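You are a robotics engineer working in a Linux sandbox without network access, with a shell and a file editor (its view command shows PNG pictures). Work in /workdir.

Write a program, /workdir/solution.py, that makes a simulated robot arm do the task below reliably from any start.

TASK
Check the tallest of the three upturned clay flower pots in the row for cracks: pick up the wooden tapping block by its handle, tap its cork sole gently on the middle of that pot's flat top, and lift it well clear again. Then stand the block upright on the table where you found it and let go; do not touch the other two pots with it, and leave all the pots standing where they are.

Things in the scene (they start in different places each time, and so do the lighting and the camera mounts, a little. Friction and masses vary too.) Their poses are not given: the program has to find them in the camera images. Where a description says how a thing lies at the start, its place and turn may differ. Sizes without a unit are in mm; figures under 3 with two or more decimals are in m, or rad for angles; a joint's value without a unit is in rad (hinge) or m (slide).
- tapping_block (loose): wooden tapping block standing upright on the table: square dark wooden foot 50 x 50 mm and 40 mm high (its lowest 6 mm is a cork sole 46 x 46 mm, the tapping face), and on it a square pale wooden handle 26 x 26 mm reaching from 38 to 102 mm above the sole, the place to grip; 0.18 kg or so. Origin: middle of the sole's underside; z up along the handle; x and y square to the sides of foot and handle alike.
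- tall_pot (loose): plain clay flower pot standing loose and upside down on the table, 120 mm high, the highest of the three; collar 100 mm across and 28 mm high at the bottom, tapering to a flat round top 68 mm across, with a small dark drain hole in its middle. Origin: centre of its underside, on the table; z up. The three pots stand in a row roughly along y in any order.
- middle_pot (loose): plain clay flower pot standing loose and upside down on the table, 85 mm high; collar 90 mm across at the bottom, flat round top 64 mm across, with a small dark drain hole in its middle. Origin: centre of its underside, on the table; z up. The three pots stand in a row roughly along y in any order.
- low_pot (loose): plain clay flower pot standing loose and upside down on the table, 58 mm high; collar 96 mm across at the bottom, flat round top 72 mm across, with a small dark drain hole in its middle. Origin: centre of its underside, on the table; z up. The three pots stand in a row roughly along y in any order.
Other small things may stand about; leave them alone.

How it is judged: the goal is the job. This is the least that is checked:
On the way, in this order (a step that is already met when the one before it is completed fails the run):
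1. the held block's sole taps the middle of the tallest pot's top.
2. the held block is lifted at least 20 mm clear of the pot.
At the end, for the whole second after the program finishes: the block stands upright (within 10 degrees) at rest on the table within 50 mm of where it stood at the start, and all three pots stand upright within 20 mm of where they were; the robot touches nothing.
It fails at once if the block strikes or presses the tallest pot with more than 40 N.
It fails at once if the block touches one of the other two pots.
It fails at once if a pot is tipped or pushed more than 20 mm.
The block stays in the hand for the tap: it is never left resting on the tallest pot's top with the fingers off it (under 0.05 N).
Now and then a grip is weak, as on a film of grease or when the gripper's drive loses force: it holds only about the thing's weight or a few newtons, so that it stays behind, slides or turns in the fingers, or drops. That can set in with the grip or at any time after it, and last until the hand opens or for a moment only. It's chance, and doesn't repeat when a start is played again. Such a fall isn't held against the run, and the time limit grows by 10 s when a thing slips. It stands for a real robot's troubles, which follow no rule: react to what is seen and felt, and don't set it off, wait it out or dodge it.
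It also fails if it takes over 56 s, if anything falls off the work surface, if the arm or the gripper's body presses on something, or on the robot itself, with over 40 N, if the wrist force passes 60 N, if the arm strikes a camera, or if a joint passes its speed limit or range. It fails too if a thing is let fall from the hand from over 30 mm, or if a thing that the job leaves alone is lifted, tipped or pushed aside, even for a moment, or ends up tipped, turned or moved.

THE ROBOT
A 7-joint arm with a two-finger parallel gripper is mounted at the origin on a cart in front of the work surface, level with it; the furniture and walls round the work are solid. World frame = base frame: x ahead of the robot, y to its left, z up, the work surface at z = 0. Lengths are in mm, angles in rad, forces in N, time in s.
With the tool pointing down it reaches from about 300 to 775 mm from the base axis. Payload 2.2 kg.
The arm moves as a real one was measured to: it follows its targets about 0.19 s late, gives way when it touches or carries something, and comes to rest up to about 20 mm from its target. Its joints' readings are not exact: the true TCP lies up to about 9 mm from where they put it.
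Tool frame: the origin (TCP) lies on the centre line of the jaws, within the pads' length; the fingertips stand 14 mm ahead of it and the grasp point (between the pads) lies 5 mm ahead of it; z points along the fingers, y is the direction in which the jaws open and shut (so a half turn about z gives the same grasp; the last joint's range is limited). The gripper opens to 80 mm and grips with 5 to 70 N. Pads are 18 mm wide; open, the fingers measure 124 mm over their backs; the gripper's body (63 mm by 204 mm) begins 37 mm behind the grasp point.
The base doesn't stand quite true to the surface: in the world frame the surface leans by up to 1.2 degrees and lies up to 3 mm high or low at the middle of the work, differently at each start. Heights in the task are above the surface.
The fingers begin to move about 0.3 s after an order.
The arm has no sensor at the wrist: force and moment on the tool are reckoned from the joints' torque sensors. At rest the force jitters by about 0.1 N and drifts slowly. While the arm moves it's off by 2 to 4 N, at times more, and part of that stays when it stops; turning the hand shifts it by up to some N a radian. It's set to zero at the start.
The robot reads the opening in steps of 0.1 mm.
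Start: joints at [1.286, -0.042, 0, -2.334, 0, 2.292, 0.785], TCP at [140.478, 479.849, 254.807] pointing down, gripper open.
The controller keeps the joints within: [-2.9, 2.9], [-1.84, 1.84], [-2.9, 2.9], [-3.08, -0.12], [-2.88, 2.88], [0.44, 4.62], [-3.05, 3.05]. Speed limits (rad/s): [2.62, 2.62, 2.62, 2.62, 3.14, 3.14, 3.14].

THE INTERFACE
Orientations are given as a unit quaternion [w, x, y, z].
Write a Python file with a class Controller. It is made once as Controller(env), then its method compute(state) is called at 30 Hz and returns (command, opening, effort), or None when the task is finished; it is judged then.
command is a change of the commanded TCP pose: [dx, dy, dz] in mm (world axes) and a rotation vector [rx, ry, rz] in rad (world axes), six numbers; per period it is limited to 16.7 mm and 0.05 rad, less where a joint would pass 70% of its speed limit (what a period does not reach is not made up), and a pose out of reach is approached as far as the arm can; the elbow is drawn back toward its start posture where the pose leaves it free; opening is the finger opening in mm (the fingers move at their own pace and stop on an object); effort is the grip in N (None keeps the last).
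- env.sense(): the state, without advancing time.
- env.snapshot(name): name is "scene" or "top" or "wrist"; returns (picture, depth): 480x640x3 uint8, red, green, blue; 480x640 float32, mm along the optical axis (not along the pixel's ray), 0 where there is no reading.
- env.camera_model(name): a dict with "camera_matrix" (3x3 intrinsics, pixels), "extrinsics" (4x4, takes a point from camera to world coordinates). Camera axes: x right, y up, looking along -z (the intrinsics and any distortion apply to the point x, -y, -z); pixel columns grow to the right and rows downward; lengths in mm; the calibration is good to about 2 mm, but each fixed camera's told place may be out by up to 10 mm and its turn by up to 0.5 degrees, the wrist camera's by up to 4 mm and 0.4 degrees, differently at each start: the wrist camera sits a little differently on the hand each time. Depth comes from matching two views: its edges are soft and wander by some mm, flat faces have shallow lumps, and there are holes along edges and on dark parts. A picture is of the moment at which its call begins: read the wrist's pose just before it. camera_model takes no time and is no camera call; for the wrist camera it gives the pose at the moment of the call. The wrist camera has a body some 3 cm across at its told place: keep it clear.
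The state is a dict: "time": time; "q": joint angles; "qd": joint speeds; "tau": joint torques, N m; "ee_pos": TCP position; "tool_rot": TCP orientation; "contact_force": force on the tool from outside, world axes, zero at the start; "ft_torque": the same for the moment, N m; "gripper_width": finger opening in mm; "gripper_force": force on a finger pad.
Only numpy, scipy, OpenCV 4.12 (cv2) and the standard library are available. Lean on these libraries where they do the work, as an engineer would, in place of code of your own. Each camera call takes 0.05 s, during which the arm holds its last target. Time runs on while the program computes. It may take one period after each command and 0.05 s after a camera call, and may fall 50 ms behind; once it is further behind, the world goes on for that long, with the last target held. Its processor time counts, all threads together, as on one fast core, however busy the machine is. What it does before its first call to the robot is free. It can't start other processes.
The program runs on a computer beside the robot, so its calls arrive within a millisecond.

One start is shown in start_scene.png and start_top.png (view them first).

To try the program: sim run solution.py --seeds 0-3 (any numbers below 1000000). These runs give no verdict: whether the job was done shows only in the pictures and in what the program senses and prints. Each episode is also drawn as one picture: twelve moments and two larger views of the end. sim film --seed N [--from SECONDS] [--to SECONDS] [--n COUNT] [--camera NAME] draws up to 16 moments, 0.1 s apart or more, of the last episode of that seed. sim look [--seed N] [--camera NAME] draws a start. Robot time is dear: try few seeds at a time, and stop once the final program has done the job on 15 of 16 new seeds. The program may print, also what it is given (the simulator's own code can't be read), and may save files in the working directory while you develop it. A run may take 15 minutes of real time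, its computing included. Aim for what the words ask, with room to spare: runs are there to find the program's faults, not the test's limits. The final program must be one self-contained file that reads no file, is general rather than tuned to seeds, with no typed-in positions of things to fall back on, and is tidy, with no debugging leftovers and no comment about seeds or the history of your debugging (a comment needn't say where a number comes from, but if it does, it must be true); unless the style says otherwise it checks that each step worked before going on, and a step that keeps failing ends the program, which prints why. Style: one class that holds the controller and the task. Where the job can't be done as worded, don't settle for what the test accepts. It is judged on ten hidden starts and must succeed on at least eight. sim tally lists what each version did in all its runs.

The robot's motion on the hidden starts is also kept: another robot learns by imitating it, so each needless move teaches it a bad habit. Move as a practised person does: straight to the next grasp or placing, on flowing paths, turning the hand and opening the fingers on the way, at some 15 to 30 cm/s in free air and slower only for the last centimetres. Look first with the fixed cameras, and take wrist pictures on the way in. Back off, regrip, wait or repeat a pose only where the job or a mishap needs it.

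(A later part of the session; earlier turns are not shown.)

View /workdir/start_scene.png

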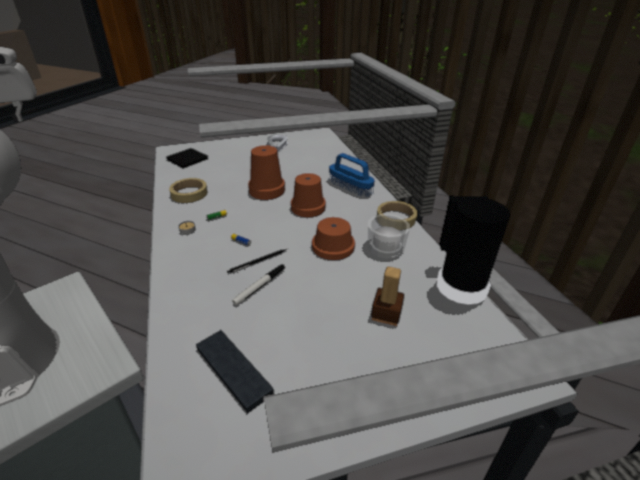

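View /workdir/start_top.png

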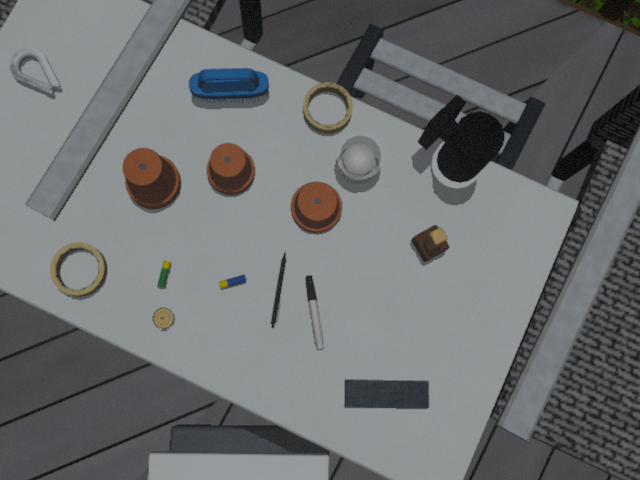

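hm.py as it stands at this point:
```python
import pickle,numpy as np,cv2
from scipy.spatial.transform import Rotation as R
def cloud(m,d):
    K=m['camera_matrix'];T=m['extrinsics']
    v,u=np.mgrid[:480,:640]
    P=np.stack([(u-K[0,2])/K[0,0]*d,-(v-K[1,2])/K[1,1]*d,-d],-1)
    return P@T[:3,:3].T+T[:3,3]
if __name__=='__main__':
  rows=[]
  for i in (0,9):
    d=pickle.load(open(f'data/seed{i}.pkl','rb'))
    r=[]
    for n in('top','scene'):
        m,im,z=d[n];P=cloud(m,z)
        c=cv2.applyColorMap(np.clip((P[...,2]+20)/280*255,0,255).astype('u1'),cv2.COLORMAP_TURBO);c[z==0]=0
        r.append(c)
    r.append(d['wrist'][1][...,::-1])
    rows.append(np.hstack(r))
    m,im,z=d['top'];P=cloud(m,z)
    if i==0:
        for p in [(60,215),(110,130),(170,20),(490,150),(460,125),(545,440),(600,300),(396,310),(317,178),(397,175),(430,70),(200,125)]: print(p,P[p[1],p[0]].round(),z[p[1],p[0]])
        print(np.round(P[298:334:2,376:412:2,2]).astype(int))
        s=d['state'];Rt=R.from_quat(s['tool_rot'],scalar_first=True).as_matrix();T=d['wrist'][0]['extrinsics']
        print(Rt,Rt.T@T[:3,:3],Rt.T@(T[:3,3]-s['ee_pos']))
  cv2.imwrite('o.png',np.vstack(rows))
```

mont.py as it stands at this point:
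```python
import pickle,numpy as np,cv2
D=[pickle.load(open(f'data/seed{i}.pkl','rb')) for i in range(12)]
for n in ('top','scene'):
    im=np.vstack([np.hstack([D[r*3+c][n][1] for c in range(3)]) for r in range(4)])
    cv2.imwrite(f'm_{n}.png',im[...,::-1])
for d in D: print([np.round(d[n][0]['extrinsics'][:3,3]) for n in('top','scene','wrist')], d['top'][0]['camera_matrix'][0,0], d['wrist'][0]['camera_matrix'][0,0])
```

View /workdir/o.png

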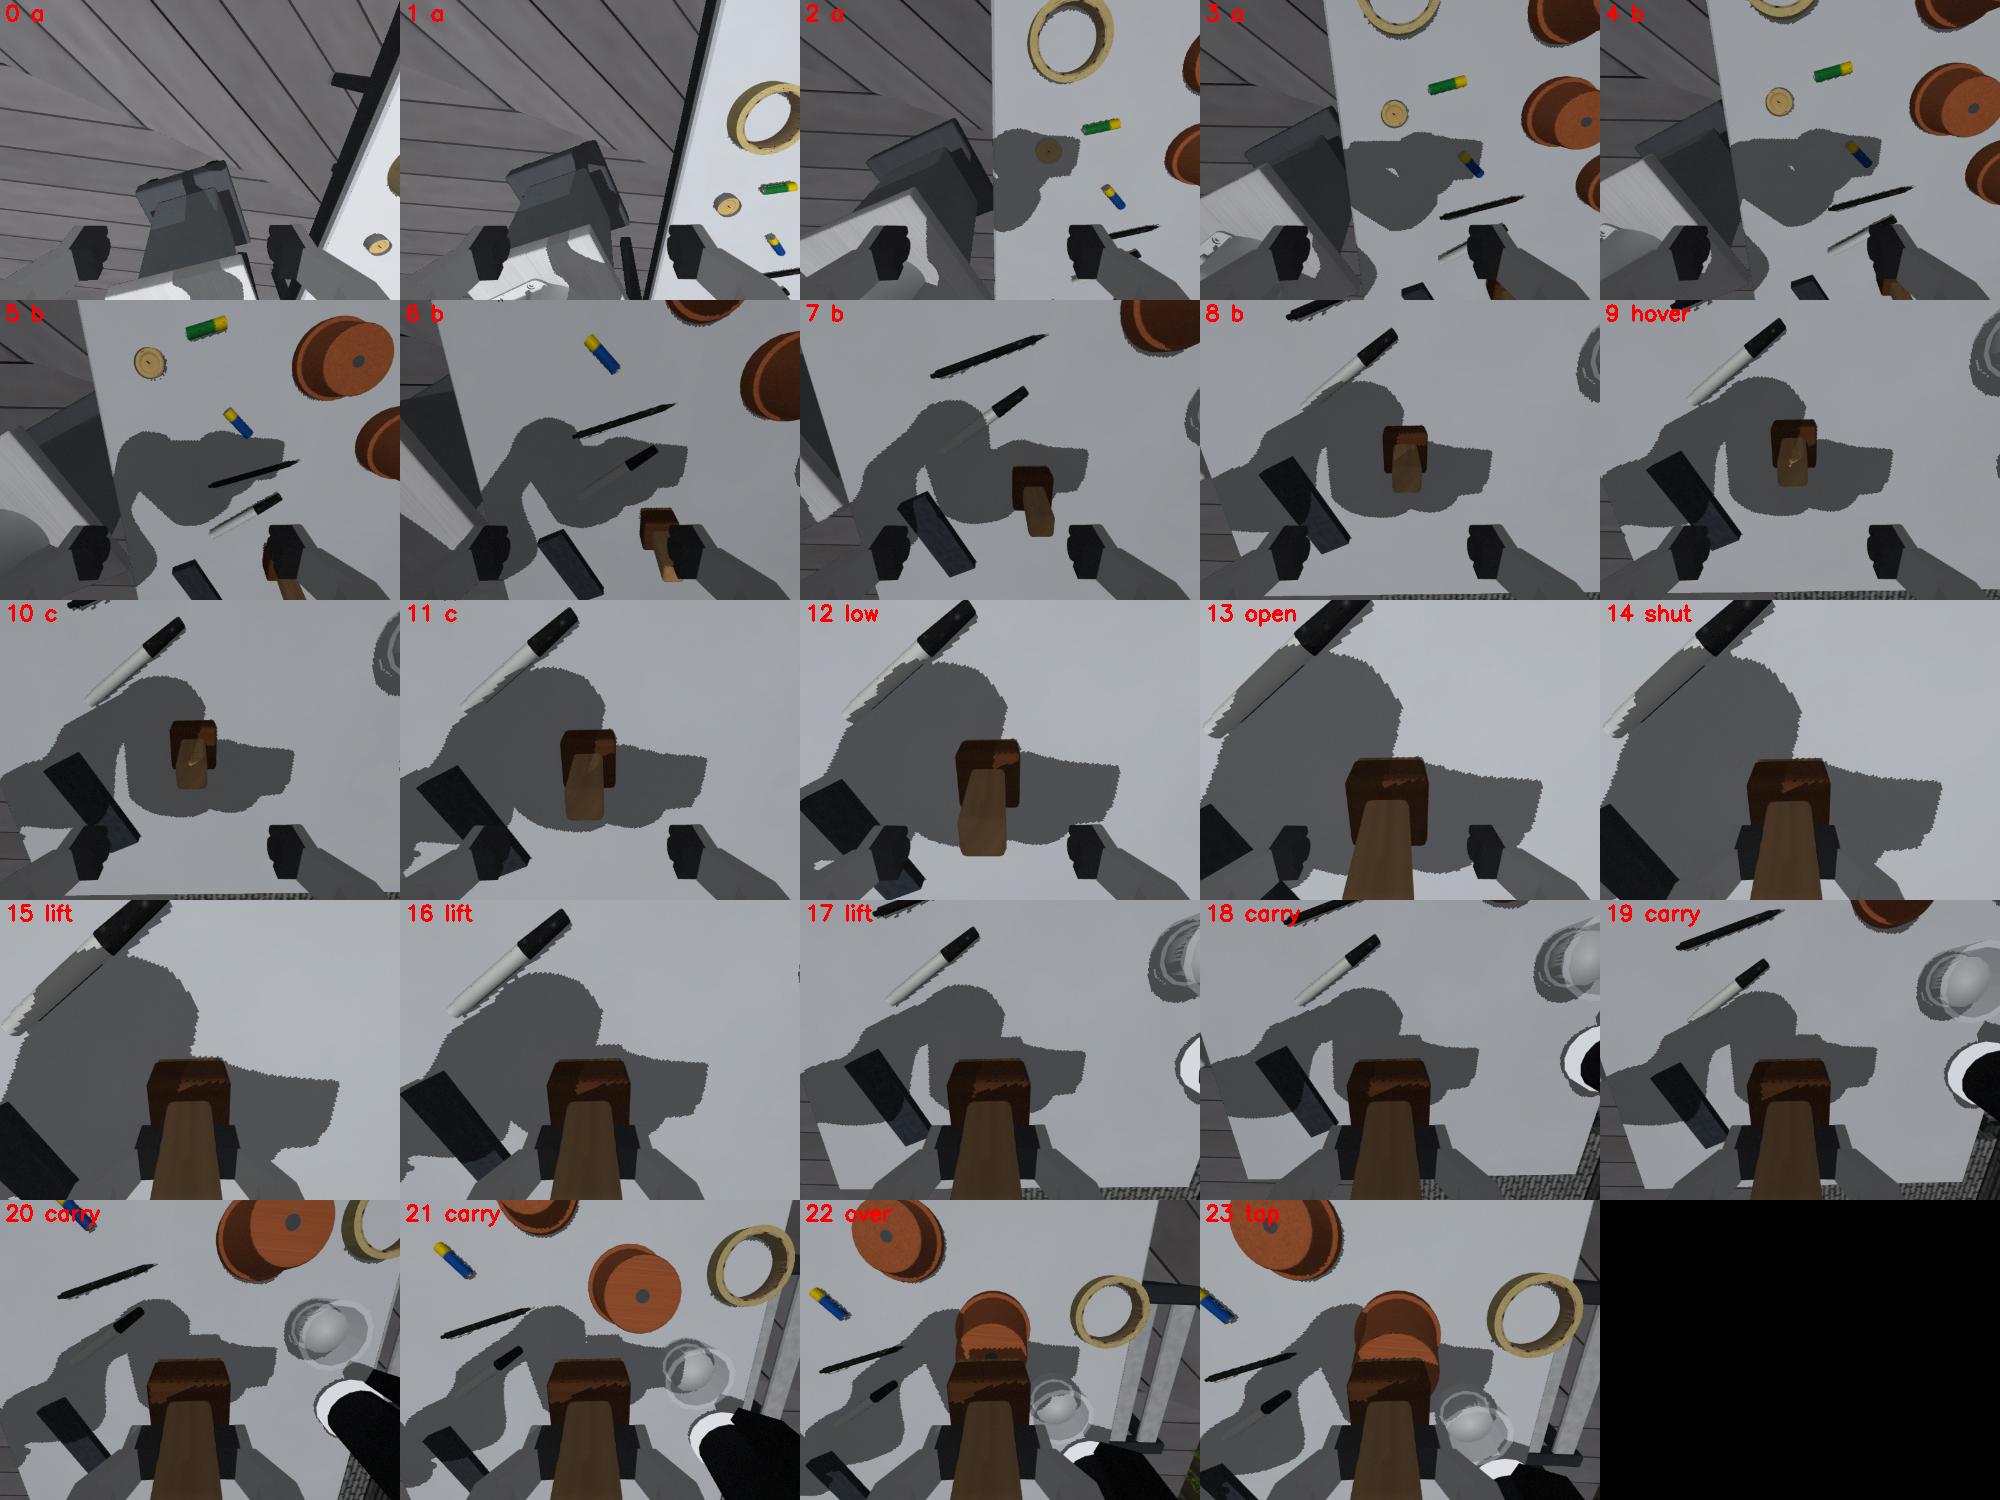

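```bash
cd /workdir; cat > b.py <<'E'
import pickle,numpy as np,cv2
from hm import cloud
from scipy.spatial.transform import Rotation as R
np.set_printoptions(suppress=True,precision=1,linewidth=250)
L,P=pickle.load(open('data/probe.pkl','rb'))
o=[]
for i in (9,12,14,21,23):
    tag,st,m,im,z=P[i]
    c=cv2.applyColorMap(np.clip((z-60)/250*255,0,255).astype('u1'),cv2.COLORMAP_TURBO);c[z==0]=0
    f=cv2.GaussianBlur(im,(3,3),0).astype('f4');warm=(f[...,0]-f[...,2])/(f[...,0]+f[...,2]+20)
    o.append(np.vstack([im[:,160:520,::-1],c[:,160:520],cv2.cvtColor(np.clip(warm*600,0,255).astype('u1'),8)[:,160:520]]))
    if i in(14,21):
        Q=(cloud(m,z)-st['ee_pos'])@R.from_quat(st['tool_rot'],scalar_first=True).as_matrix()
        print(Q[240:480:10,305].T)
        print(Q[440,230:380:8].T)
cv2.imwrite('o.png',np.hstack(o))
E
python3 b.py
```

View /workdir/o.png

```text
[[ 19.4  14.3  15.5  15.1  15.6  14.9  11.6   7.2   3.5   3.1   3.5   3.9   4.4   4.1   4.1   4.5   4.5   5.    4.7   5.3   4.5   3.5   4.4   3.6]
 [  3.1   3.    3.3   3.4   3.6   3.7   3.7   3.7   3.7   3.8   3.9   4.    4.1   4.2   4.2   4.3   4.4   4.5   4.5   4.6   4.6   4.6   4.7   4.7]
 [ 75.6  75.8  61.9  53.1  43.4  36.8  35.5  35.7  34.8  29.2  22.9  17.2  11.8   7.6   3.5  -0.8  -4.4  -8.2 -11.1 -14.5 -16.7 -18.5 -21.6 -23.4]]
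[[ -7.2  -7.7  -6.3   2.9   4.2   4.1   3.7   3.9   3.8   3.5   4.6   5.8   4.7   3.9   4.2  -0.3  -8.5  -8.6  -6.9]
 [-16.1 -14.  -11.5  -7.7  -5.6  -3.7  -1.8   0.1   2.    3.9   5.8   7.6   9.5  11.5  13.3  15.8  19.   21.2  23.1]
 [ -6.7  -6.3  -7.5 -15.2 -16.3 -16.3 -15.9 -16.1 -16.1 -15.8 -16.7 -17.7 -16.8 -16.1 -16.4 -12.6  -5.7  -5.6  -7. ]]
[[-43.2 -52.9  16.1  15.6  15.1  14.5  11.5   8.5   3.4   3.2   4.    4.    3.5   4.1   3.7   4.5   3.9   3.9   4.6   4.1   4.    3.8   3.5   4.5]
 [ -0.2  -0.2   3.3   3.5   3.6   3.7   3.7   3.7   3.7   3.8   3.9   4.    4.1   4.2   4.2   4.3   4.4   4.4   4.5   4.5   4.6   4.6   4.7   4.7]
 [238.2 236.9  60.6  52.1  44.3  37.5  35.5  33.7  35.   29.   22.2  17.   12.7   7.6   3.9  -0.9  -3.8  -7.2 -11.  -13.5 -16.2 -18.7 -20.9 -24.1]]
[[ -8.1  -6.7  79.1   3.1   2.9   4.6   3.    4.1   5.1   4.4   3.    4.6   4.9   3.3   4.9   0.2  79.1  -8.7  -6.9]
 [-16.3 -13.8   6.2  -7.7  -5.8  -3.6  -1.9   0.1   2.    3.9   5.8   7.7   9.5  11.5  13.3  15.7   6.2  21.2  23.1]
 [ -6.   -7.2 -79.4 -15.4 -15.3 -16.7 -15.3 -16.3 -17.1 -16.5 -15.4 -16.7 -16.9 -15.6 -16.9 -13.  -79.4  -5.5  -7. ]]
```

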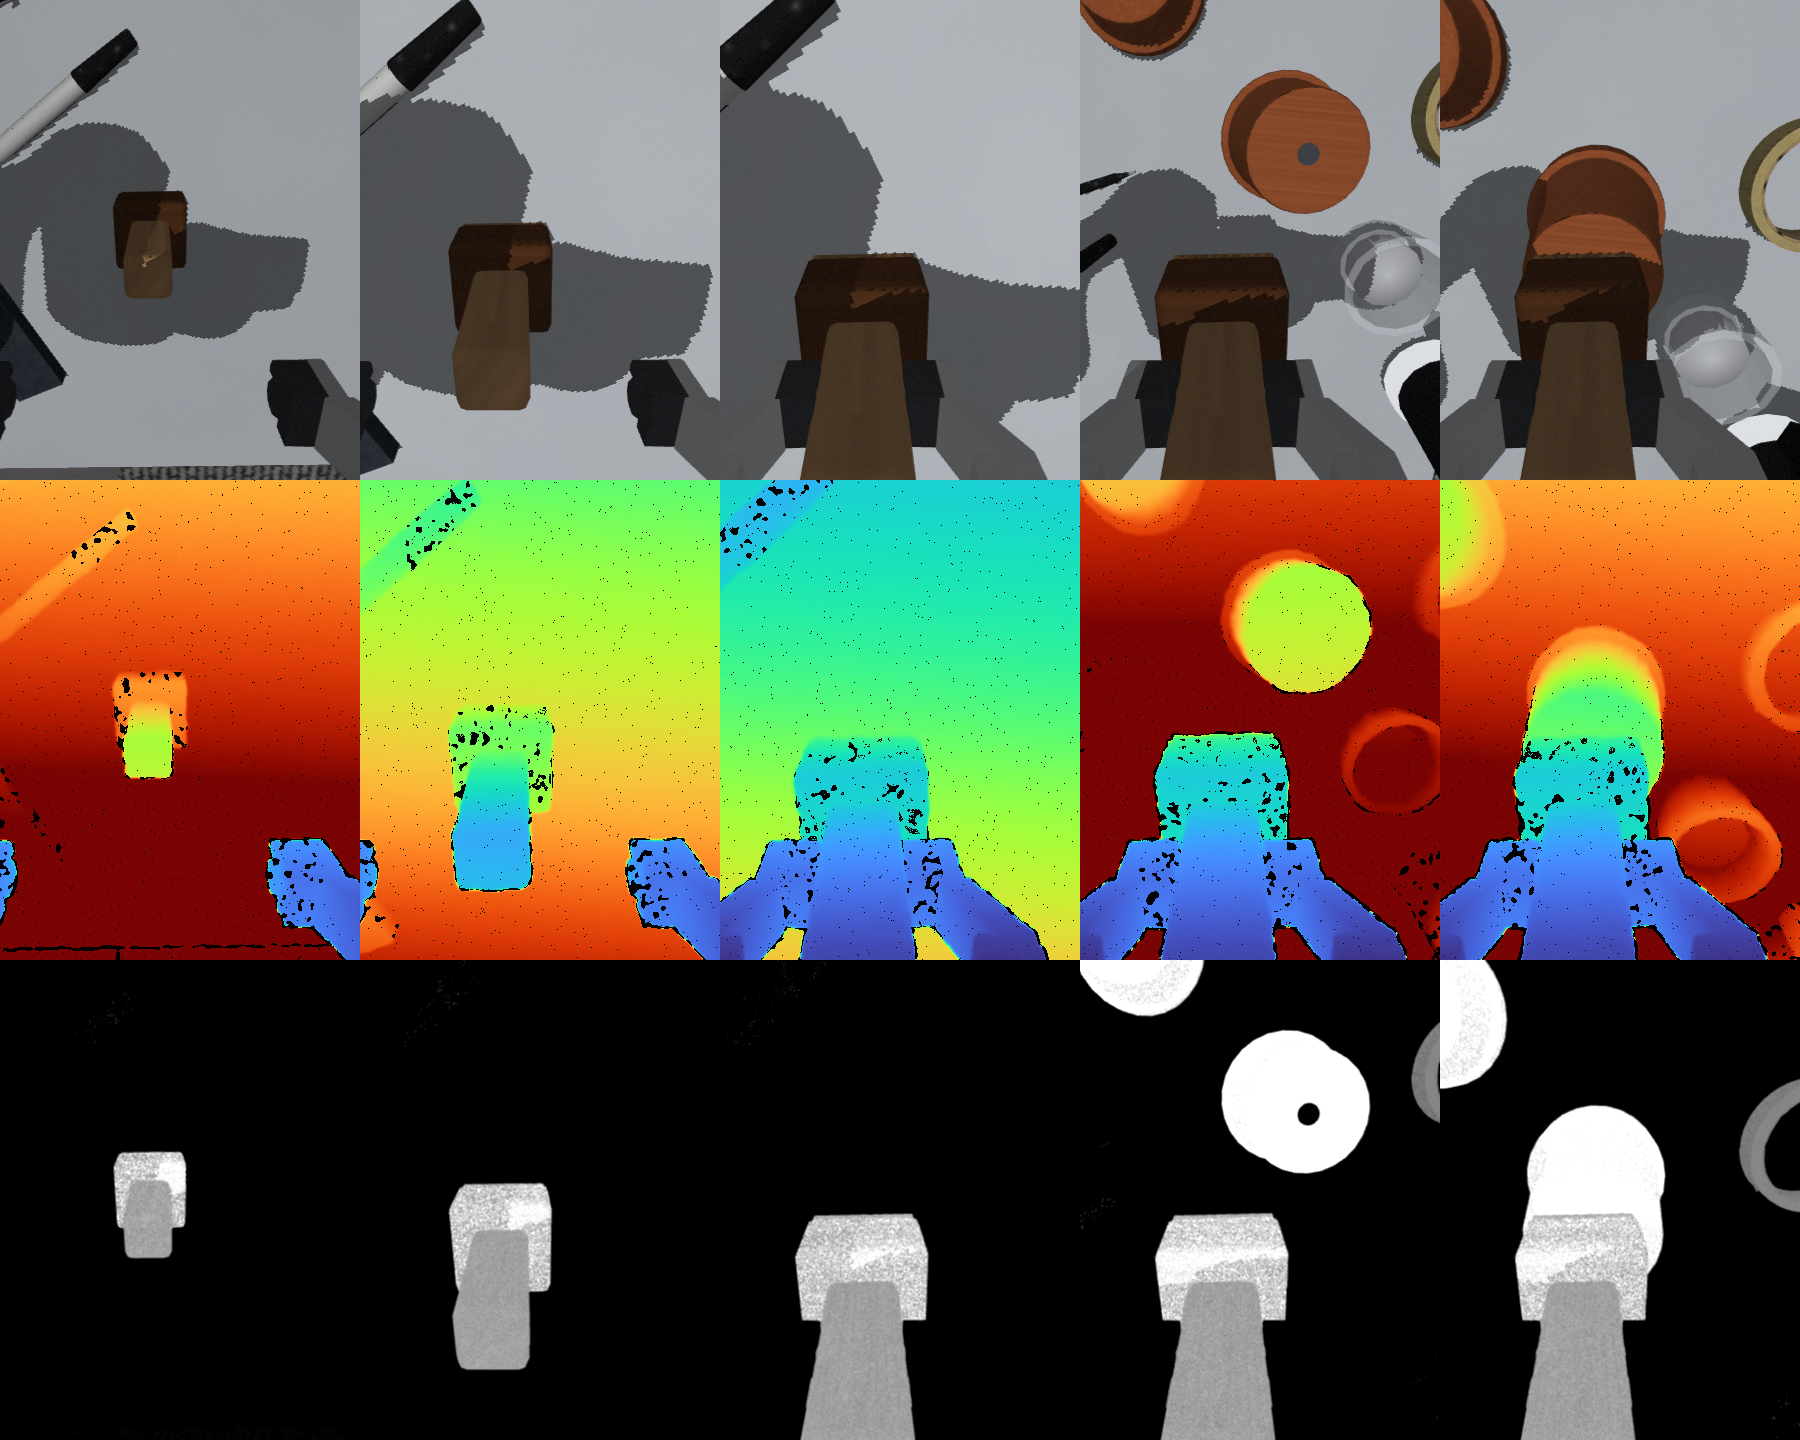

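```bash
cd /workdir; cat > solution.py <<'E'
"""Tap the tallest flower pot with the wooden block, then stand the block back.

The top camera finds the table, the pots, the block and the obstacles. The wrist
camera refines each target on the way in and watches the block in the fingers.
Lengths are in mm; a pose is a 4x4 matrix.
"""
from collections import deque
from itertools import product
from types import SimpleNamespace

import cv2
import numpy as np
from scipy.optimize import least_squares
from scipy.spatial.transform import Rotation

UP = np.array([0.0, 0.0, 1.0])

# The things. A box is (centre, half sizes) in the block's frame.
FOOT = (np.array([0.0, 0.0, 21.0]), np.array([25.0, 25.0, 19.0]))
HANDLE = (np.array([0.0, 0.0, 70.0]), np.array([13.0, 13.0, 32.0]))
CORNER_SIGNS = np.array(list(product((-1, 1), repeat=3)))
BLOCK_CORNERS = np.vstack([c + h * CORNER_SIGNS for c, h in (FOOT, HANDLE)])
BLOCK_HEIGHT = 102.0
HANDLE_WIDTH = 26.0
TALL_POT_HEIGHT = 120.0
POT_RADIUS = 50.0

# Points on the hand's outside, in the tool frame: fingers, body, camera, wrist.
HAND_POINTS = np.array(
    list(product((-10, 10), (-36, 36), (14,)))
    + list(product((-10, 10), (-50, 50), (-10,)))
    + list(product((-32, 0, 32), np.linspace(-102, 102, 9), (-32, -90)))
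    + list(product((62, 96), (-12, 24), (-62,)))
    + list(product((-55, 0, 55), (-55, 0, 55), (-130, -190, -250))), float)

# Gripping.
GRIP_HEIGHT = 81.0      # TCP above the sole
OPENING = 56.0
GRIP_FORCE = 35.0
FIRM_FORCE = 70.0

# Motion.
ARM_LAG = 0.19
SPEED = 280.0
TOUCH_SPEED = 35.0
TURN_SPEED = 1.0
ACCELERATION = 700.0
BRAKING = 450.0
TOUCH_GAP = 10.0        # the slow approach starts this far above a surface
TOUCH_FORCE = 3.5
CLEARANCE = 22.0
LOOK_INTERVAL = 0.25

# Obstacle map.
MAP_ORIGIN = np.array([0.0, -750.0])
MAP_CELL = 5.0
MAP_SHAPE = (220, 300)

ATTEMPTS = 4


class Controller:
    def __init__(self, env):
        self.env = env
        self.state = env.sense()
        self.reference = self.tool_pose()       # where the tool should be
        self.commanded = self.tool_pose()       # what the arm has been told
        self.trim = np.zeros(6)                 # learnt offset between the two
        self.trim_axes = np.ones(6)
        self.history = deque([(self.now - 1.0, self.reference.copy())], maxlen=30)
        self.opening = OPENING
        self.effort = GRIP_FORCE
        self.goal = None                        # end pose of the current move
        self.block = None                       # block in the world, when not held
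        self.held = None                        # block in the tool frame, when held
        self.home = None                        # where the block stood at the start
        self.tapped = False
        self.next_look = 0.0
        self.steps = self.task()

    def compute(self, state):
        self.state = state
        try:
            next(self.steps)
        except StopIteration:
            return None
        except RuntimeError as reason:
            print(f"Stopped: {reason}")
            return None
        return self.servo(), self.opening, self.effort

    # ------------------------------------------------------------------ task

    def task(self):
        self.survey()
        for _ in range(ATTEMPTS):
            done = yield from self.pick()
            if done and not self.tapped:
                done = yield from self.tap()
            if done:
                done = yield from self.put_back()
            if done:
                print("Tapped the tallest pot and stood the block back.")
                return
            yield from self.recover()
        raise RuntimeError(f"the job went wrong {ATTEMPTS} times")

    def pick(self):
        """Grip the standing block by its handle; True if it sits well in the hand."""
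        grasp = self.choose_grasp()
        self.opening, self.effort = OPENING, GRIP_FORCE
        sightings = []

        def refine():
            distance = np.linalg.norm(self.state["ee_pos"] - self.goal[:3, 3])
            if distance < 200 and (distance > 45 or not sightings) and self.look_due():
                seen = self.fit_block(self.look("wrist"), [self.block], standing=True)
                if seen is not None:
                    sightings.append(seen)
                    self.block = seen
                    self.goal = seen @ grasp
            return True

        yield from self.travel(self.block @ grasp, drop=45.0, watch=refine)
        if not sightings:
            print("The wrist camera does not see the block where it was expected.")
            return False
        if self.home is None:
            self.home = self.block.copy()
            self.pot_top += self.home[:3, 3] - self.surveyed_place
        yield from self.settle(4.0)
        return (yield from self.close_fingers())

    def close_fingers(self):
        self.opening = 0.0
        deadline = self.now + 1.5
        while self.state["gripper_force"] < 0.5 * self.effort and self.now < deadline:
            if self.state["gripper_width"] < HANDLE_WIDTH + 10:
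                self.trim_axes[:] = 0
            yield
        self.trim_axes[:] = 1
        self.held = np.linalg.inv(self.tool_pose()) @ self.block
        self.gripped = None
        if self.grip_holds(look=True):
            return True
        print("The fingers did not get a good hold of the handle.")
        return False

    def tap(self):
        """Carry the block over the tall pot and touch the middle of its top."""
        heading = self.reference[:3, :3] @ self.held[:3, :3]
        sightings = []

        def over_pot():
            return self.upright(heading, self.pot_top + TOUCH_GAP * UP) @ np.linalg.inv(self.held)

        def refine():
            if not self.look_due():
                return self.grip_holds()
            view = self.look("wrist")
            seen = self.find_pot_top(view)
            if seen is not None:
                sightings.append(seen)
                self.pot_top = seen
            holds = self.grip_holds(view=view)
            self.goal = over_pot()
            return holds

        if not (yield from self.travel(over_pot(), rise=25.0, drop=15.0, watch=refine,
                                       end_speed=TOUCH_SPEED)):
            return False
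        if not sightings:
            print("The drain hole was not seen; aiming by the top camera.")
        self.tapped = yield from self.touch_down(self.pot_top[2])
        if not self.tapped:
            print("The pot's top was not felt.")
        return self.tapped

    def put_back(self):
        """Lift the block clear, stand it where it was found and let go."""
        heading = self.reference[:3, :3] @ self.held[:3, :3]

        def over_home():
            return self.upright(heading, self.home[:3, 3] + TOUCH_GAP * UP) @ np.linalg.inv(self.held)

        def refine():
            holds = self.grip_holds(look=self.look_due())
            self.goal = over_home()
            return holds

        if not (yield from self.travel(over_home(), rise=35.0, drop=20.0, watch=refine,
                                       end_speed=TOUCH_SPEED)):
            return False
        yield from self.touch_down(self.home[2, 3])
        yield from self.let_go()
        yield from self.back_off(75.0)
        seen = self.fit_block(self.look("wrist"), [self.block])
        if seen is None or self.tilt(seen) > 0.12 or np.linalg.norm(seen[:3, 3] - self.home[:3, 3]) > 25:
            print("The block is not standing in its place.")
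            return False
        return True

    def let_go(self):
        self.block = self.tool_pose() @ self.held
        self.held = None
        self.opening = OPENING
        self.trim_axes[:] = 0
        deadline = self.now + 2.0
        while self.state["gripper_width"] < HANDLE_WIDTH + 12:
            if self.now > deadline:
                raise RuntimeError("the fingers do not open")
            yield
        self.trim_axes[:] = 1

    def recover(self):
        for _ in range(45):
            self.grip_holds(look=self.look_due())
            yield
        raise RuntimeError("no recovery")

    def grip_holds(self, look=False, view=None):
        """Check the grip by feel and, given a picture, update the block's place in the hand."""
        if abs(self.state["gripper_width"] - HANDLE_WIDTH) > 5:
            return False
        if look:
            view = self.look("wrist")
        if view is None:
            return True
        guesses = [view.tool @ self.pose([0, 0, slide], [0, turn, 0]) @ self.held
                   for slide in (0, -6, 6, 12, 18, 26) for turn in (0, -0.15, 0.15)]
        seen = self.fit_block(view, guesses)
        if seen is None:
            return False
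        self.held = np.linalg.inv(view.tool) @ seen
        if self.gripped is None:
            self.gripped = self.held
        moved = np.linalg.norm(self.held[:3, 3] - self.gripped[:3, 3])
        if moved > 3:
            self.effort = FIRM_FORCE
        return moved < 12

    # -------------------------------------------------------------- planning

    def choose_grasp(self):
        """Tool pose in the block's frame: clear of obstacles, with the least turning."""
        tool = self.tool_pose()
        to_pot = self.pot_top - self.block[:3, 3]

        def cost(grasp):
            pose = self.block @ grasp
            turn = self.wrap(self.yaw(pose) - self.yaw(tool))
            swing = self.wrap(self.azimuth(pose[:3, 3]) - self.azimuth(tool[:3, 3]))
            last_joint = self.state["q"][6] + swing - turn
            pot_behind = abs(self.wrap(self.yaw(pose) - self.azimuth(to_pot))) > 1.8
            cramped = max(0.0, CLEARANCE - self.clearance(pose, HAND_POINTS))
            return abs(turn) + 2.0 * pot_behind + 0.2 * cramped + 100 * (abs(last_joint) > 2.7)

        flip = self.pose(GRIP_HEIGHT * UP, [np.pi, 0, 0])
        return min((self.pose(turn=k * np.pi / 2 * UP) @ flip for k in range(4)), key=cost)

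    def clearance(self, pose, points, path=None):
        """Least height over the obstacles of tool-frame points, at a pose or along a path."""
        path = pose[None, :3, 3] if path is None else path
        world = (path[:, None] + points @ pose[:3, :3].T).reshape(-1, 3)
        return np.min(world[:, 2] - self.obstacles[self.map_cell(world)])

    def plan(self, goal, rise, drop):
        """The shortest clear arch that leaves and arrives vertically."""
        start, end = self.reference[:3, 3], goal[:3, 3]
        span = np.linalg.norm((end - start)[:2])
        if span < 25:
            return np.linspace(start, end, 30)
        points = HAND_POINTS
        if self.held is not None:
            sole = np.array(list(product((-25, 0, 25), (-25, 0, 25), (0,))), float)
            points = np.vstack([points, self.apply(self.held, np.vstack([sole, BLOCK_CORNERS]))])
        low_start, low_end = start + rise * UP, end + drop * UP
        lowest_top = max(low_start[2] + 15 * (rise > 0), low_end[2] + 15)
        side = np.cross(UP, end - start) / span
        best, best_cost = None, np.inf
        for extra, apex, bow in product((0, 25, 60), (0.2, 0.5, 0.8), (0, -40, 40, -80, 80)):
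            arch = self.arch(low_start, low_end, lowest_top + extra, apex, bow * side)
            cost = np.linalg.norm(np.diff(arch, axis=0), axis=1).sum()
            cost += 2.0 * max(0.0, 370 - np.hypot(*arch[:, :2].T).min())
            if self.held is not None:
                gap = np.linalg.norm(arch[:, None, :2] - self.other_pots[:, :2], axis=2).min()
                cost += 1.5 * max(0.0, POT_RADIUS + 25 - gap)
            if cost < best_cost:
                room = min(self.clearance(self.reference, points, arch[3:20:2]),
                           self.clearance(goal, points, arch[19:-3:2]))
                cost += 30.0 * max(0.0, CLEARANCE - room)
            if cost < best_cost:
                best, best_cost = arch, cost
        return np.vstack([start, best, end])

    @staticmethod
    def arch(start, end, top, apex, bow):
        """Two parabolic arcs that meet at height `top`, bowed sideways by `bow`."""
        u = np.linspace(0, 1, 21)[1:]
        along = np.r_[0, apex * u ** 2, 1 - (1 - apex) * (1 - u) ** 2][:, None]
        path = start + along * (end - start) + 4 * along * (1 - along) * bow
        path[:, 2] = np.r_[start[2], top - (top - start[2]) * (1 - u) ** 2, top - (top - end[2]) * u ** 2]
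        return path

    @staticmethod
    def schedule(path, end_speed):
        """Resample a path and time it within the speed and acceleration limits."""
        length = np.r_[0, np.cumsum(np.linalg.norm(np.diff(path, axis=0), axis=1) + 1e-6)]
        s = np.linspace(0, length[-1], max(8, int(length[-1] / 8)))
        coarse = np.column_stack([np.interp(s, length, c) for c in path.T])
        bend = np.linalg.norm(np.gradient(np.gradient(coarse, s, axis=0), s, axis=0), axis=1)
        limit = np.minimum(SPEED, np.sqrt(1.5 * ACCELERATION / (bend + 1e-9)))
        fine = np.linspace(0, length[-1], 5 * len(s))
        limit = np.interp(fine, s, limit)
        limit[0], limit[-1] = 0.0, end_speed
        ahead = fine[:, None] - fine
        rate = np.where(ahead > 0, ACCELERATION, BRAKING)
        speed = np.sqrt(np.min(limit ** 2 + 2 * rate * np.abs(ahead), axis=1))
        times = np.r_[0, np.cumsum(2 * np.diff(fine) / (speed[1:] + speed[:-1]))]
        return times, np.column_stack([np.interp(fine, length, c) for c in path.T])

    # ---------------------------------------------------------------- motion

    def travel(self, goal, rise=0.0, drop=0.0, watch=None, end_speed=0.0):
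        return (yield from self.follow(self.plan(goal, rise, drop), goal, watch, end_speed))

    def follow(self, path, goal, watch=None, end_speed=0.0):
        """Run along a path, turning on the way. `watch` may move self.goal or return False to abort."""
        times, path = self.schedule(path, end_speed)
        first = self.reference.copy()
        turn = self.difference(goal, first)[3:]
        times *= max(1.0, 2.0 * np.linalg.norm(turn) / TURN_SPEED / times[-1])
        self.goal = goal
        shift = np.zeros(6)
        elapsed, last = 0.0, self.now - 1 / 30
        while elapsed < times[-1]:
            if watch is not None and not watch():
                return False
            step = min(self.now - last, 0.09)
            elapsed, last = elapsed + step, self.now
            progress = elapsed / times[-1]
            wanted = self.difference(self.goal, goal) * self.ease(progress / 0.6)
            shift += (wanted - shift) * (1 - np.exp(-step / 0.12))
            place = [np.interp(elapsed, times, c) for c in path.T]
            self.reference = self.pose(place + shift[:3], shift[3:])
            turned = self.pose(turn=self.ease(progress / 0.8) * turn) @ first
            self.reference[:3, :3] = self.reference[:3, :3] @ turned[:3, :3]
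            yield
        self.reference = self.goal.copy()
        return True

    def back_off(self, distance):
        """Withdraw the open hand along its fingers."""
        goal = self.reference @ self.pose(-distance * UP)
        yield from self.follow(np.array([self.reference[:3, 3], goal[:3, 3]]), goal)
        yield from self.settle(12.0)

    def settle(self, tolerance):
        deadline = self.now + 1.0
        while (np.linalg.norm(self.state["ee_pos"] - self.reference[:3, 3]) > tolerance
               and self.now < deadline):
            yield

    def touch_down(self, surface):
        """Lower the held block slowly until its sole is felt to land near height `surface`."""
        self.trim_axes[2] = 0
        free_forces = []
        felt = False
        floor = self.reference[2, 3] - TOUCH_GAP - 22
        while not felt and self.reference[2, 3] > floor and self.grip_holds():
            force = self.state["contact_force"][2]
            gap = (self.tool_pose() @ self.held)[2, 3] - surface
            if gap > 4 or len(free_forces) < 3:
                free_forces.append(force)
            excess = force - np.median(free_forces[-8:])
            felt = excess > (TOUCH_FORCE if gap < 5 else 3 * TOUCH_FORCE)
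            if not felt:
                self.reference[2, 3] -= TOUCH_SPEED / 30
                yield
        self.reference[2, 3] = self.state["ee_pos"][2] - 1.0
        self.history.extend([(self.now, self.reference.copy())] * self.history.maxlen)
        self.trim_axes[2] = 1
        return felt

    def servo(self):
        """The command that takes the arm to the reference, with its sag and friction trimmed out."""
        period = min(self.now - self.history[-1][0], 0.1)
        self.history.append((self.now, self.reference.copy()))
        times = np.array([t for t, _ in self.history])
        k = np.clip(np.searchsorted(times, self.now - ARM_LAG), 1, len(times) - 1)
        share = np.clip((self.now - ARM_LAG - times[k - 1]) / (times[k] - times[k - 1] + 1e-9), 0, 1)
        tool = self.tool_pose()
        error = ((1 - share) * self.difference(self.history[k - 1][1], tool)
                 + share * self.difference(self.history[k][1], tool))
        bound = np.array([20.0] * 3 + [0.06] * 3)
        self.trim += 2.2 * period * self.trim_axes * np.clip(error, -bound / 3, bound / 3)
        self.trim = np.clip(self.trim, -bound, bound)
        command = self.difference(self.reference, self.commanded) + self.trim
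        command[:3] /= max(1.0, np.linalg.norm(command[:3]) / 16.5)
        command[3:] /= max(1.0, np.linalg.norm(command[3:]) / 0.045)
        self.commanded[:3, 3] += command[:3]
        self.commanded[:3, :3] = Rotation.from_rotvec(command[3:]).as_matrix() @ self.commanded[:3, :3]
        return command

    # ------------------------------------------------------------ perception

    def look_due(self):
        return self.now >= self.next_look

    def look(self, name):
        """Take a picture: world points, valid depth, and the mask of wood and clay colours."""
        self.state = self.env.sense()
        tool = self.tool_pose()
        model = self.env.camera_model(name)
        picture, depth = self.env.snapshot(name)
        self.state = self.env.sense()
        self.next_look = self.now + LOOK_INTERVAL
        camera = model["extrinsics"] @ np.diag([1.0, -1.0, -1.0, 1.0])
        intrinsics = model["camera_matrix"]
        points = cv2.transform(self.pixel_grid(depth), (camera[:3, :3] @ np.linalg.inv(intrinsics)))
        points += camera[:3, 3].astype(np.float32)
        red, _, blue = cv2.split(cv2.GaussianBlur(picture, (3, 3), 0).astype(np.float32))
        warmth = (red - blue) / (red + blue + 20)
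        neutral = np.clip(np.median(warmth[::8, ::8]), -0.05, 0.05)
        warm = cv2.morphologyEx(np.uint8(warmth > neutral + 0.08), cv2.MORPH_OPEN, np.ones((3, 3)))
        return SimpleNamespace(name=name, tool=tool, camera=camera, intrinsics=intrinsics, depth=depth,
                               points=points, valid=depth > 0, warmth=warmth, warm=warm > 0)

    @staticmethod
    def pixel_grid(depth):
        rows, columns = (np.arange(n, dtype=np.float32) for n in depth.shape)
        return cv2.merge([depth * columns, depth * rows[:, None], depth])

    def survey(self):
        """Find the table, the pots, the block and the obstacles with the top camera."""
        for _ in range(3):
            if self.read_scene(self.look("top")):
                return
        raise RuntimeError("the top camera does not show three pots and the standing block")

    def read_scene(self, view):
        sample = view.points[::6, ::6][view.valid[::6, ::6]]
        design = np.c_[sample[:, :2], np.ones(len(sample))]
        plane = np.zeros(3)
        for tolerance in (35, 12, 6, 5):
            flat = np.abs(sample[:, 2] - design @ plane) < tolerance
            plane = np.linalg.lstsq(design[flat], sample[flat, 2], rcond=None)[0]
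        height = view.points @ np.float32([-plane[0], -plane[1], 1]) - np.float32(plane[2])
        height[~view.valid] = 0

        count, labels, stats, _ = cv2.connectedComponentsWithStats(np.uint8(view.warm & (height > 35)))
        pots, handles = [], []
        for label in np.flatnonzero(stats[1:, cv2.CC_STAT_AREA] > 60) + 1:
            part = labels == label
            top = part & (height > np.percentile(height[part], 90) - 10)
            area = np.sum((view.depth[top] / view.intrinsics[0, 0]) ** 2)
            level, centre = np.median(height[top]), view.points[top].mean(axis=0).astype(float)
            if area > 1400:
                pots.append((level, centre))
            elif abs(level - BLOCK_HEIGHT) < 18:
                handles.append(centre)
        pots.sort(key=lambda pot: -pot[0])
        if len(pots) < 2 or abs(pots[0][0] - TALL_POT_HEIGHT) > 15:
            return False
        fits = [self.fit_block(view, [self.pose([x, y, plane @ [x, y, 1]], yaw * UP)
                                      for yaw in np.arange(0, np.pi / 2, 0.13)], standing=True)
                for x, y, _ in handles]
        self.block = next((fit for fit in fits if fit is not None), None)
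        if self.block is None:
            return False
        self.surveyed_place = self.block[:3, 3].copy()
        self.pot_top = pots[0][1]
        self.other_pots = np.array([centre for _, centre in pots[1:]])

        height = cv2.medianBlur(height, 3)
        raised = view.valid & (height > 12)
        points, levels = view.points[raised], height[raised]
        other = np.linalg.norm(points[:, :2] - self.block[:2, 3], axis=1) > 48
        self.obstacles = np.zeros(MAP_SHAPE, np.float32)
        np.maximum.at(self.obstacles, self.map_cell(points[other]), levels[other])
        self.obstacles = cv2.dilate(self.obstacles, cv2.getStructuringElement(cv2.MORPH_ELLIPSE, (7, 7)))
        return True

    @staticmethod
    def map_cell(points):
        cell = ((points[:, :2] - MAP_ORIGIN) / MAP_CELL).astype(int)
        return tuple(np.clip(cell, 0, np.array(MAP_SHAPE) - 1).T)

    def find_pot_top(self, view):
        """Middle of the tall pot's top, from its drain hole and the flat face round it."""
        count, labels, stats, centres = cv2.connectedComponentsWithStats(np.uint8(view.warmth < 0.15))
        for (_, _, width, depth, area), (u, v) in zip(stats[1:], centres[1:]):
            size = max(width, depth)
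            if not 8 < size < 70 or area < 0.62 * width * depth or min(width, depth) < 0.6 * size:
                continue
            ring = cv2.circle(np.zeros(labels.shape, np.uint8), (round(u), round(v)), int(size), 1, 5) > 0
            rim = view.points[ring & view.valid & view.warm]
            if len(rim) < 0.6 * ring.sum():
                continue
            level = np.median(rim[:, 2])
            ray = view.camera[:3, :3] @ np.linalg.solve(view.intrinsics, [u, v, 1])
            centre = view.camera[:3, 3] + ray * (level - view.camera[2, 3]) / ray[2]
            offset = centre - self.pot_top
            if (np.mean(np.abs(rim[:, 2] - level) < 3) > 0.9 and np.hypot(*offset[:2]) < 30
                    and abs(offset[2]) < 16):
                return centre
        return None

    def fit_block(self, view, guesses, standing=False):
        """Fit the block's shape to depth and outline, from the best guess; None if it does not fit."""
        rows, columns = np.nonzero(view.warm & view.valid)
        stride = max(1, len(rows) // 6000)
        rows, columns = rows[::stride], columns[::stride]
        points = view.points[rows, columns].astype(float)
        near = self.block_distance(guesses[0], points) < 28
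        if near.sum() < 40:
            return None
        region = np.zeros(view.warm.shape, np.uint8)
        region[rows[near], columns[near]] = 1
        region = cv2.dilate(region, np.ones((11, 11)))
        fingers = np.uint8(view.valid & ~view.warm & (view.depth < 125))
        region[cv2.dilate(cv2.erode(fingers, np.ones((5, 5))), np.ones((19, 19))) > 0] = 0
        region[[0, -1]] = region[:, [0, -1]] = 0
        contours, _ = cv2.findContours(np.uint8(view.warm), cv2.RETR_EXTERNAL, cv2.CHAIN_APPROX_NONE)
        outline = np.vstack(contours)[:, 0]
        outline = outline[region[outline[:, 1], outline[:, 0]] > 0]
        outline = outline[::max(1, len(outline) // 120)].astype(float)
        points = points[near][::max(1, near.sum() // 300)]
        pixel = np.median(view.depth[rows[near], columns[near]]) / view.intrinsics[0, 0]
        noise = max(1.0, 2.0 * pixel)
        projection = view.intrinsics @ np.linalg.inv(view.camera)[:3]

        def misfit(pose):
            edge = self.outline_distance(projection @ pose, outline)
            return np.r_[self.block_distance(pose, points) / noise, edge / 1.5]

        start = min(guesses, key=lambda pose: np.log1p(misfit(pose) ** 2 / 4).sum())

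        def moved(x):
            turn = [0, 0, x[3]] if standing else x[3:]
            return start @ self.pose(x[:3], np.array(turn) / 50)

        result = least_squares(lambda x: misfit(moved(x)), np.zeros(4 if standing else 6), loss="soft_l1",
                               max_nfev=6, x_scale=8.0)
        result = least_squares(lambda x: misfit(moved(x)), result.x, loss="cauchy", max_nfev=6, ftol=1e-3)
        self.quality = np.mean(np.abs(result.fun[:len(points)]) < 2.5), np.mean(np.abs(result.fun[len(points):]) < 2.5)
        if self.quality[0] < 0.5:
            return None
        return moved(result.x)

    @staticmethod
    def block_distance(pose, points):
        """Signed distance from points to the block's surface."""
        local = (points - pose[:3, 3]) @ pose[:3, :3]
        beyond = np.stack([np.abs(local - centre) - half for centre, half in (FOOT, HANDLE)])
        distance = np.linalg.norm(np.maximum(beyond, 0), axis=2) + np.minimum(beyond.max(axis=2), 0)
        return distance.min(axis=0)

    @staticmethod
    def outline_distance(projection, pixels):
        """Signed distance from pixels to the block's projected outline."""
        corners = BLOCK_CORNERS @ projection[:, :3].T + projection[:, 3]
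        corners = corners[:, :2] / corners[:, 2:]
        distances = []
        for box in (corners[:8], corners[8:]):
            hull = box[cv2.convexHull(np.float32(box), returnPoints=False)[:, 0]]
            edges = np.roll(hull, -1, axis=0) - hull
            normals = edges[:, ::-1] * [1, -1] / np.linalg.norm(edges, axis=1, keepdims=True)
            distances.append(np.max(pixels @ normals.T - np.sum(hull * normals, axis=1), axis=1))
        return np.minimum(*distances)

    # -------------------------------------------------------------- geometry

    @property
    def now(self):
        return self.state["time"]

    def tool_pose(self):
        turn = Rotation.from_quat(np.roll(self.state["tool_rot"], -1))
        return self.pose(self.state["ee_pos"], turn.as_rotvec())

    @staticmethod
    def pose(place=(0, 0, 0), turn=(0, 0, 0)):
        pose = np.eye(4)
        pose[:3, :3] = cv2.Rodrigues(np.array(turn, float))[0]
        pose[:3, 3] = place
        return pose

    def upright(self, rotation, place):
        """The upright block pose at `place` that is nearest to `rotation`."""
        righting = Rotation.align_vectors(UP, rotation[:3, 2])[0]
        return self.pose(place, (righting * Rotation.from_matrix(rotation[:3, :3])).as_rotvec())

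    @staticmethod
    def difference(a, b):
        """Shift and rotation vector, in world axes, from pose b to pose a."""
        return np.r_[a[:3, 3] - b[:3, 3], Rotation.from_matrix(a[:3, :3] @ b[:3, :3].T).as_rotvec()]

    @staticmethod
    def apply(pose, points):
        return points @ pose[:3, :3].T + pose[:3, 3]

    @staticmethod
    def tilt(pose):
        return np.arccos(np.clip(pose[2, 2], -1, 1))

    @staticmethod
    def azimuth(vector):
        return np.arctan2(vector[1], vector[0])

    def yaw(self, pose):
        return self.azimuth(pose[:3, 0])

    @staticmethod
    def wrap(angle):
        return (angle + np.pi) % (2 * np.pi) - np.pi

    @staticmethod
    def ease(u):
        u = np.clip(u, 0, 1)
        return u * u * (3 - 2 * u)
E
cat > off.py <<'E'
import pickle,numpy as np,cv2,time
from solution import *
np.set_printoptions(suppress=True,precision=1,linewidth=250)
class Env:
    def __init__(s,d): s.d=d
    def sense(s): return s.d['state']
    def camera_model(s,n): return s.d[n][0]
    def snapshot(s,n): return s.d[n][1:]
def draw(im,v,T):
    im=im[...,::-1].copy()
    if T is None: return im
    c=Controller.apply(np.linalg.inv(v.camera)@T,BLOCK_CORNERS)@v.intrinsics.T;c=c[:,:2]/c[:,2:]
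    for o in(0,8):
        for a in range(8):
            for b in(1,2,4):
                if not a&b: cv2.line(im,tuple((c[o+a]*16).astype(int)),tuple((c[o+(a|b)]*16).astype(int)),(0,255,0),1,cv2.LINE_AA,4)
    return im
def ps(T): return None if T is None else (T[:3,3].round(1),Rotation.from_matrix(T[:3,:3]).as_euler('xyz',degrees=True).round(1))
if __name__=='__main__':
  for i in range(11,-1,-1):
    e=Env(pickle.load(open(f'data/seed{i}.pkl','rb')));c=Controller(e);t=time.time();c.survey();t1=time.time()
    g=c.block@c.choose_grasp();p=c.plan(g,0,45);T,_=c.schedule(p,0)
    print(i,ps(c.block),np.round(c.quality,2).tolist(),c.pot_top,'yaw %.0f clr %.0f'%(np.degrees(c.yaw(g)),c.clearance(g,HAND_POINTS)),'T %.1f'%T[-1],'cpu %.3f %.3f'%(t1-t,time.time()-t1))
  L,P=pickle.load(open('data/probe.pkl','rb'));held=None
  for i,(tag,st,m,im,z) in enumerate(P):
    e.d={'state':st,'wrist':(m,im,z)};t=time.time();v=c.look('wrist');t1=time.time()
    if i<14: T=c.fit_block(v,[c.block],True);r=ps(T)
    else:
        if c.held is None: c.held=np.linalg.inv(v.tool)@last;c.gripped=None
        r=c.grip_holds(view=v),ps(c.held),c.find_pot_top(v)
    if T is not None:last=T
    print(i,tag,r,np.round(c.quality,2).tolist(),'%.3f %.3f'%(t1-t,time.time()-t1))
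E
OMP_NUM_THREADS=1 python3 off.py
```

```text
11 (array([ 386. , -307.6,   -5.4]), array([ 0. ,  0. , 22.6])) [1.0, 1.0] [605.7 -15.7 110.4] yaw 113 clr 62 T 3.8 cpu 0.054 0.008
10 (array([ 466.9, -286.1,   -6.2]), array([ 0. ,  0. , 44.4])) [1.0, 0.96] [ 572.1 -143.8  116.5] yaw 44 clr 61 T 3.9 cpu 0.039 0.008
9 (array([ 564.6, -311.4,    1.1]), array([ 0. ,  0. , 17.7])) [1.0, 1.0] [ 572.2 -113.   118.2] yaw 108 clr 62 T 4.0 cpu 0.039 0.008
8 (array([ 436.4, -251.8,    1.3]), array([ 0. ,  0. , 66.9])) [1.0, 1.0] [569.6 -24.8 120.9] yaw 67 clr 68 T 3.7 cpu 0.039 0.006
7 (array([ 437.8, -369.5,    1.2]), array([ 0. ,  0. , 55.9])) [1.0, 1.0] [ 658.7 -153.2  128.3] yaw 56 clr 68 T 4.1 cpu 0.037 0.007
6 (array([ 512.3, -225.7,   -2.4]), array([ 0. ,  0. , 52.2])) [1.0, 1.0] [616.2 -80.1 114.6] yaw 52 clr 65 T 3.7 cpu 0.034 0.007
5 (array([ 458.5, -264.3,  -15.3]), array([ 0. ,  0. , 71.1])) [1.0, 1.0] [ 544.2 -151.   107.6] yaw 71 clr 8 T 3.8 cpu 0.037 0.007
4 (array([ 502.2, -279.5,  -10.2]), array([ 0. ,  0. , 70.8])) [1.0, 1.0] [646.4  37.9 107.7] yaw 71 clr 57 T 3.9 cpu 0.039 0.008
3 (array([ 456.4, -261.7,    0.9]), array([ 0. ,  0. , 66.3])) [1.0, 1.0] [616.1 107.  122.8] yaw 66 clr 61 T 3.8 cpu 0.036 0.007
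2 (array([ 484.8, -318. ,   -4.4]), array([ 0. ,  0. , 65.4])) [1.0, 1.0] [614.6  53.6 124.3] yaw 65 clr 63 T 4.0 cpu 0.035 0.007
1 (array([ 497.1, -326.5,   -3.6]), array([ 0. ,  0. , 28.5])) [1.0, 1.0] [598.2 209.7 115.3] yaw 119 clr 63 T 4.0 cpu 0.036 0.008
0 (array([ 427.8, -236.9,    3.9]), array([ 0. ,  0. , 64.1])) [1.0, 1.0] [ 642.2 -108.   125.1] yaw 64 clr 71 T 3.6 cpu 0.039 0.007
0 a None [1.0, 1.0] 0.005 0.001
1 a None [1.0, 1.0] 0.006 0.002
2 a None [1.0, 1.0] 0.004 0.002
3 a (array([ 441.2, -238.8,    6.4]), array([ 0. ,  0. , 68.8])) [0.98, 1.0] 0.004 0.013
4 b (array([ 439.9, -239.7,    6.2]), array([ 0.,  0., 71.])) [0.95, 1.0] 0.004 0.014
5 b (array([ 437.8, -241.4,    6.7]), array([ 0. ,  0. , 70.9])) [0.94, 0.99] 0.004 0.014
6 b (array([ 435. , -243.6,    7.6]), array([ 0. ,  0. , 66.3])) [0.95, 0.93] 0.005 0.014
7 b (array([ 429.9, -244.4,    6.9]), array([ 0. ,  0. , 68.6])) [0.99, 0.96] 0.004 0.014
8 b (array([ 426.9, -245.4,    6.7]), array([ 0.,  0., 65.])) [0.99, 0.89] 0.004 0.014
9 hover (array([ 426.8, -245.7,    6.6]), array([ 0. ,  0. , 65.7])) [0.99, 0.99] 0.004 0.014
10 c (array([ 426.6, -245.8,    6.7]), array([ 0. ,  0. , 65.8])) [0.99, 0.98] 0.004 0.015
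11 c (array([ 426.7, -245.4,    6.7]), array([ 0. ,  0. , 66.5])) [0.99, 0.85] 0.003 0.013
12 low (array([ 426.6, -244.9,    6.5]), array([ 0. ,  0. , 67.3])) [0.98, 0.73] 0.004 0.016
13 open (array([ 426.3, -244.3,    6.5]), array([ 0. ,  0. , 66.3])) [1.0, 0.52] 0.004 0.015
14 shut (np.True_, (array([-11.5,   1.8,  74.7]), array([-179.5,   -1.6,   -1.4])), None) [0.99, 0.65] 0.004 0.021
15 lift (np.True_, (array([-11.1,   1.6,  74.6]), array([-179.4,   -1.4,   -1.3])), None) [0.99, 0.66] 0.004 0.022
16 lift (np.True_, (array([-11.4,   2.3,  74.7]), array([-179.7,   -1.5,   -2. ])), None) [0.99, 0.68] 0.003 0.023
17 lift (np.True_, (array([-11.3,   1.7,  74.5]), array([-179.4,   -1.5,   -1.6])), None) [0.99, 0.66] 0.004 0.023
18 carry (np.True_, (array([-11.2,   1.6,  74.4]), array([-179.3,   -1.4,   -1.7])), None) [0.98, 0.66] 0.004 0.023
19 carry (np.True_, (array([-11.4,   1.5,  74.6]), array([-179.3,   -1.5,   -1.4])), None) [0.99, 0.65] 0.004 0.024
20 carry (np.True_, (array([-11.3,   2.3,  74.8]), array([-179.7,   -1.5,   -2. ])), array([ 644.7, -110.8,  128.8])) [0.98, 0.66] 0.004 0.023
21 carry (np.True_, (array([-11. ,   1.5,  74.5]), array([-179.2,   -1.3,   -1.4])), array([ 646.1, -112.3,  129.2])) [0.99, 0.64] 0.004 0.025
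22 over (np.True_, (array([-10.1,   3.8,  75.2]), array([179.4,  -0.6,  -1.7])), None) [0.99, 0.63] 0.004 0.024
23 tap (np.True_, (array([-8.6,  3.5, 76.7]), array([179.4,   0.5,  -0. ])), None) [0.82, 0.59] 0.004 0.025
```

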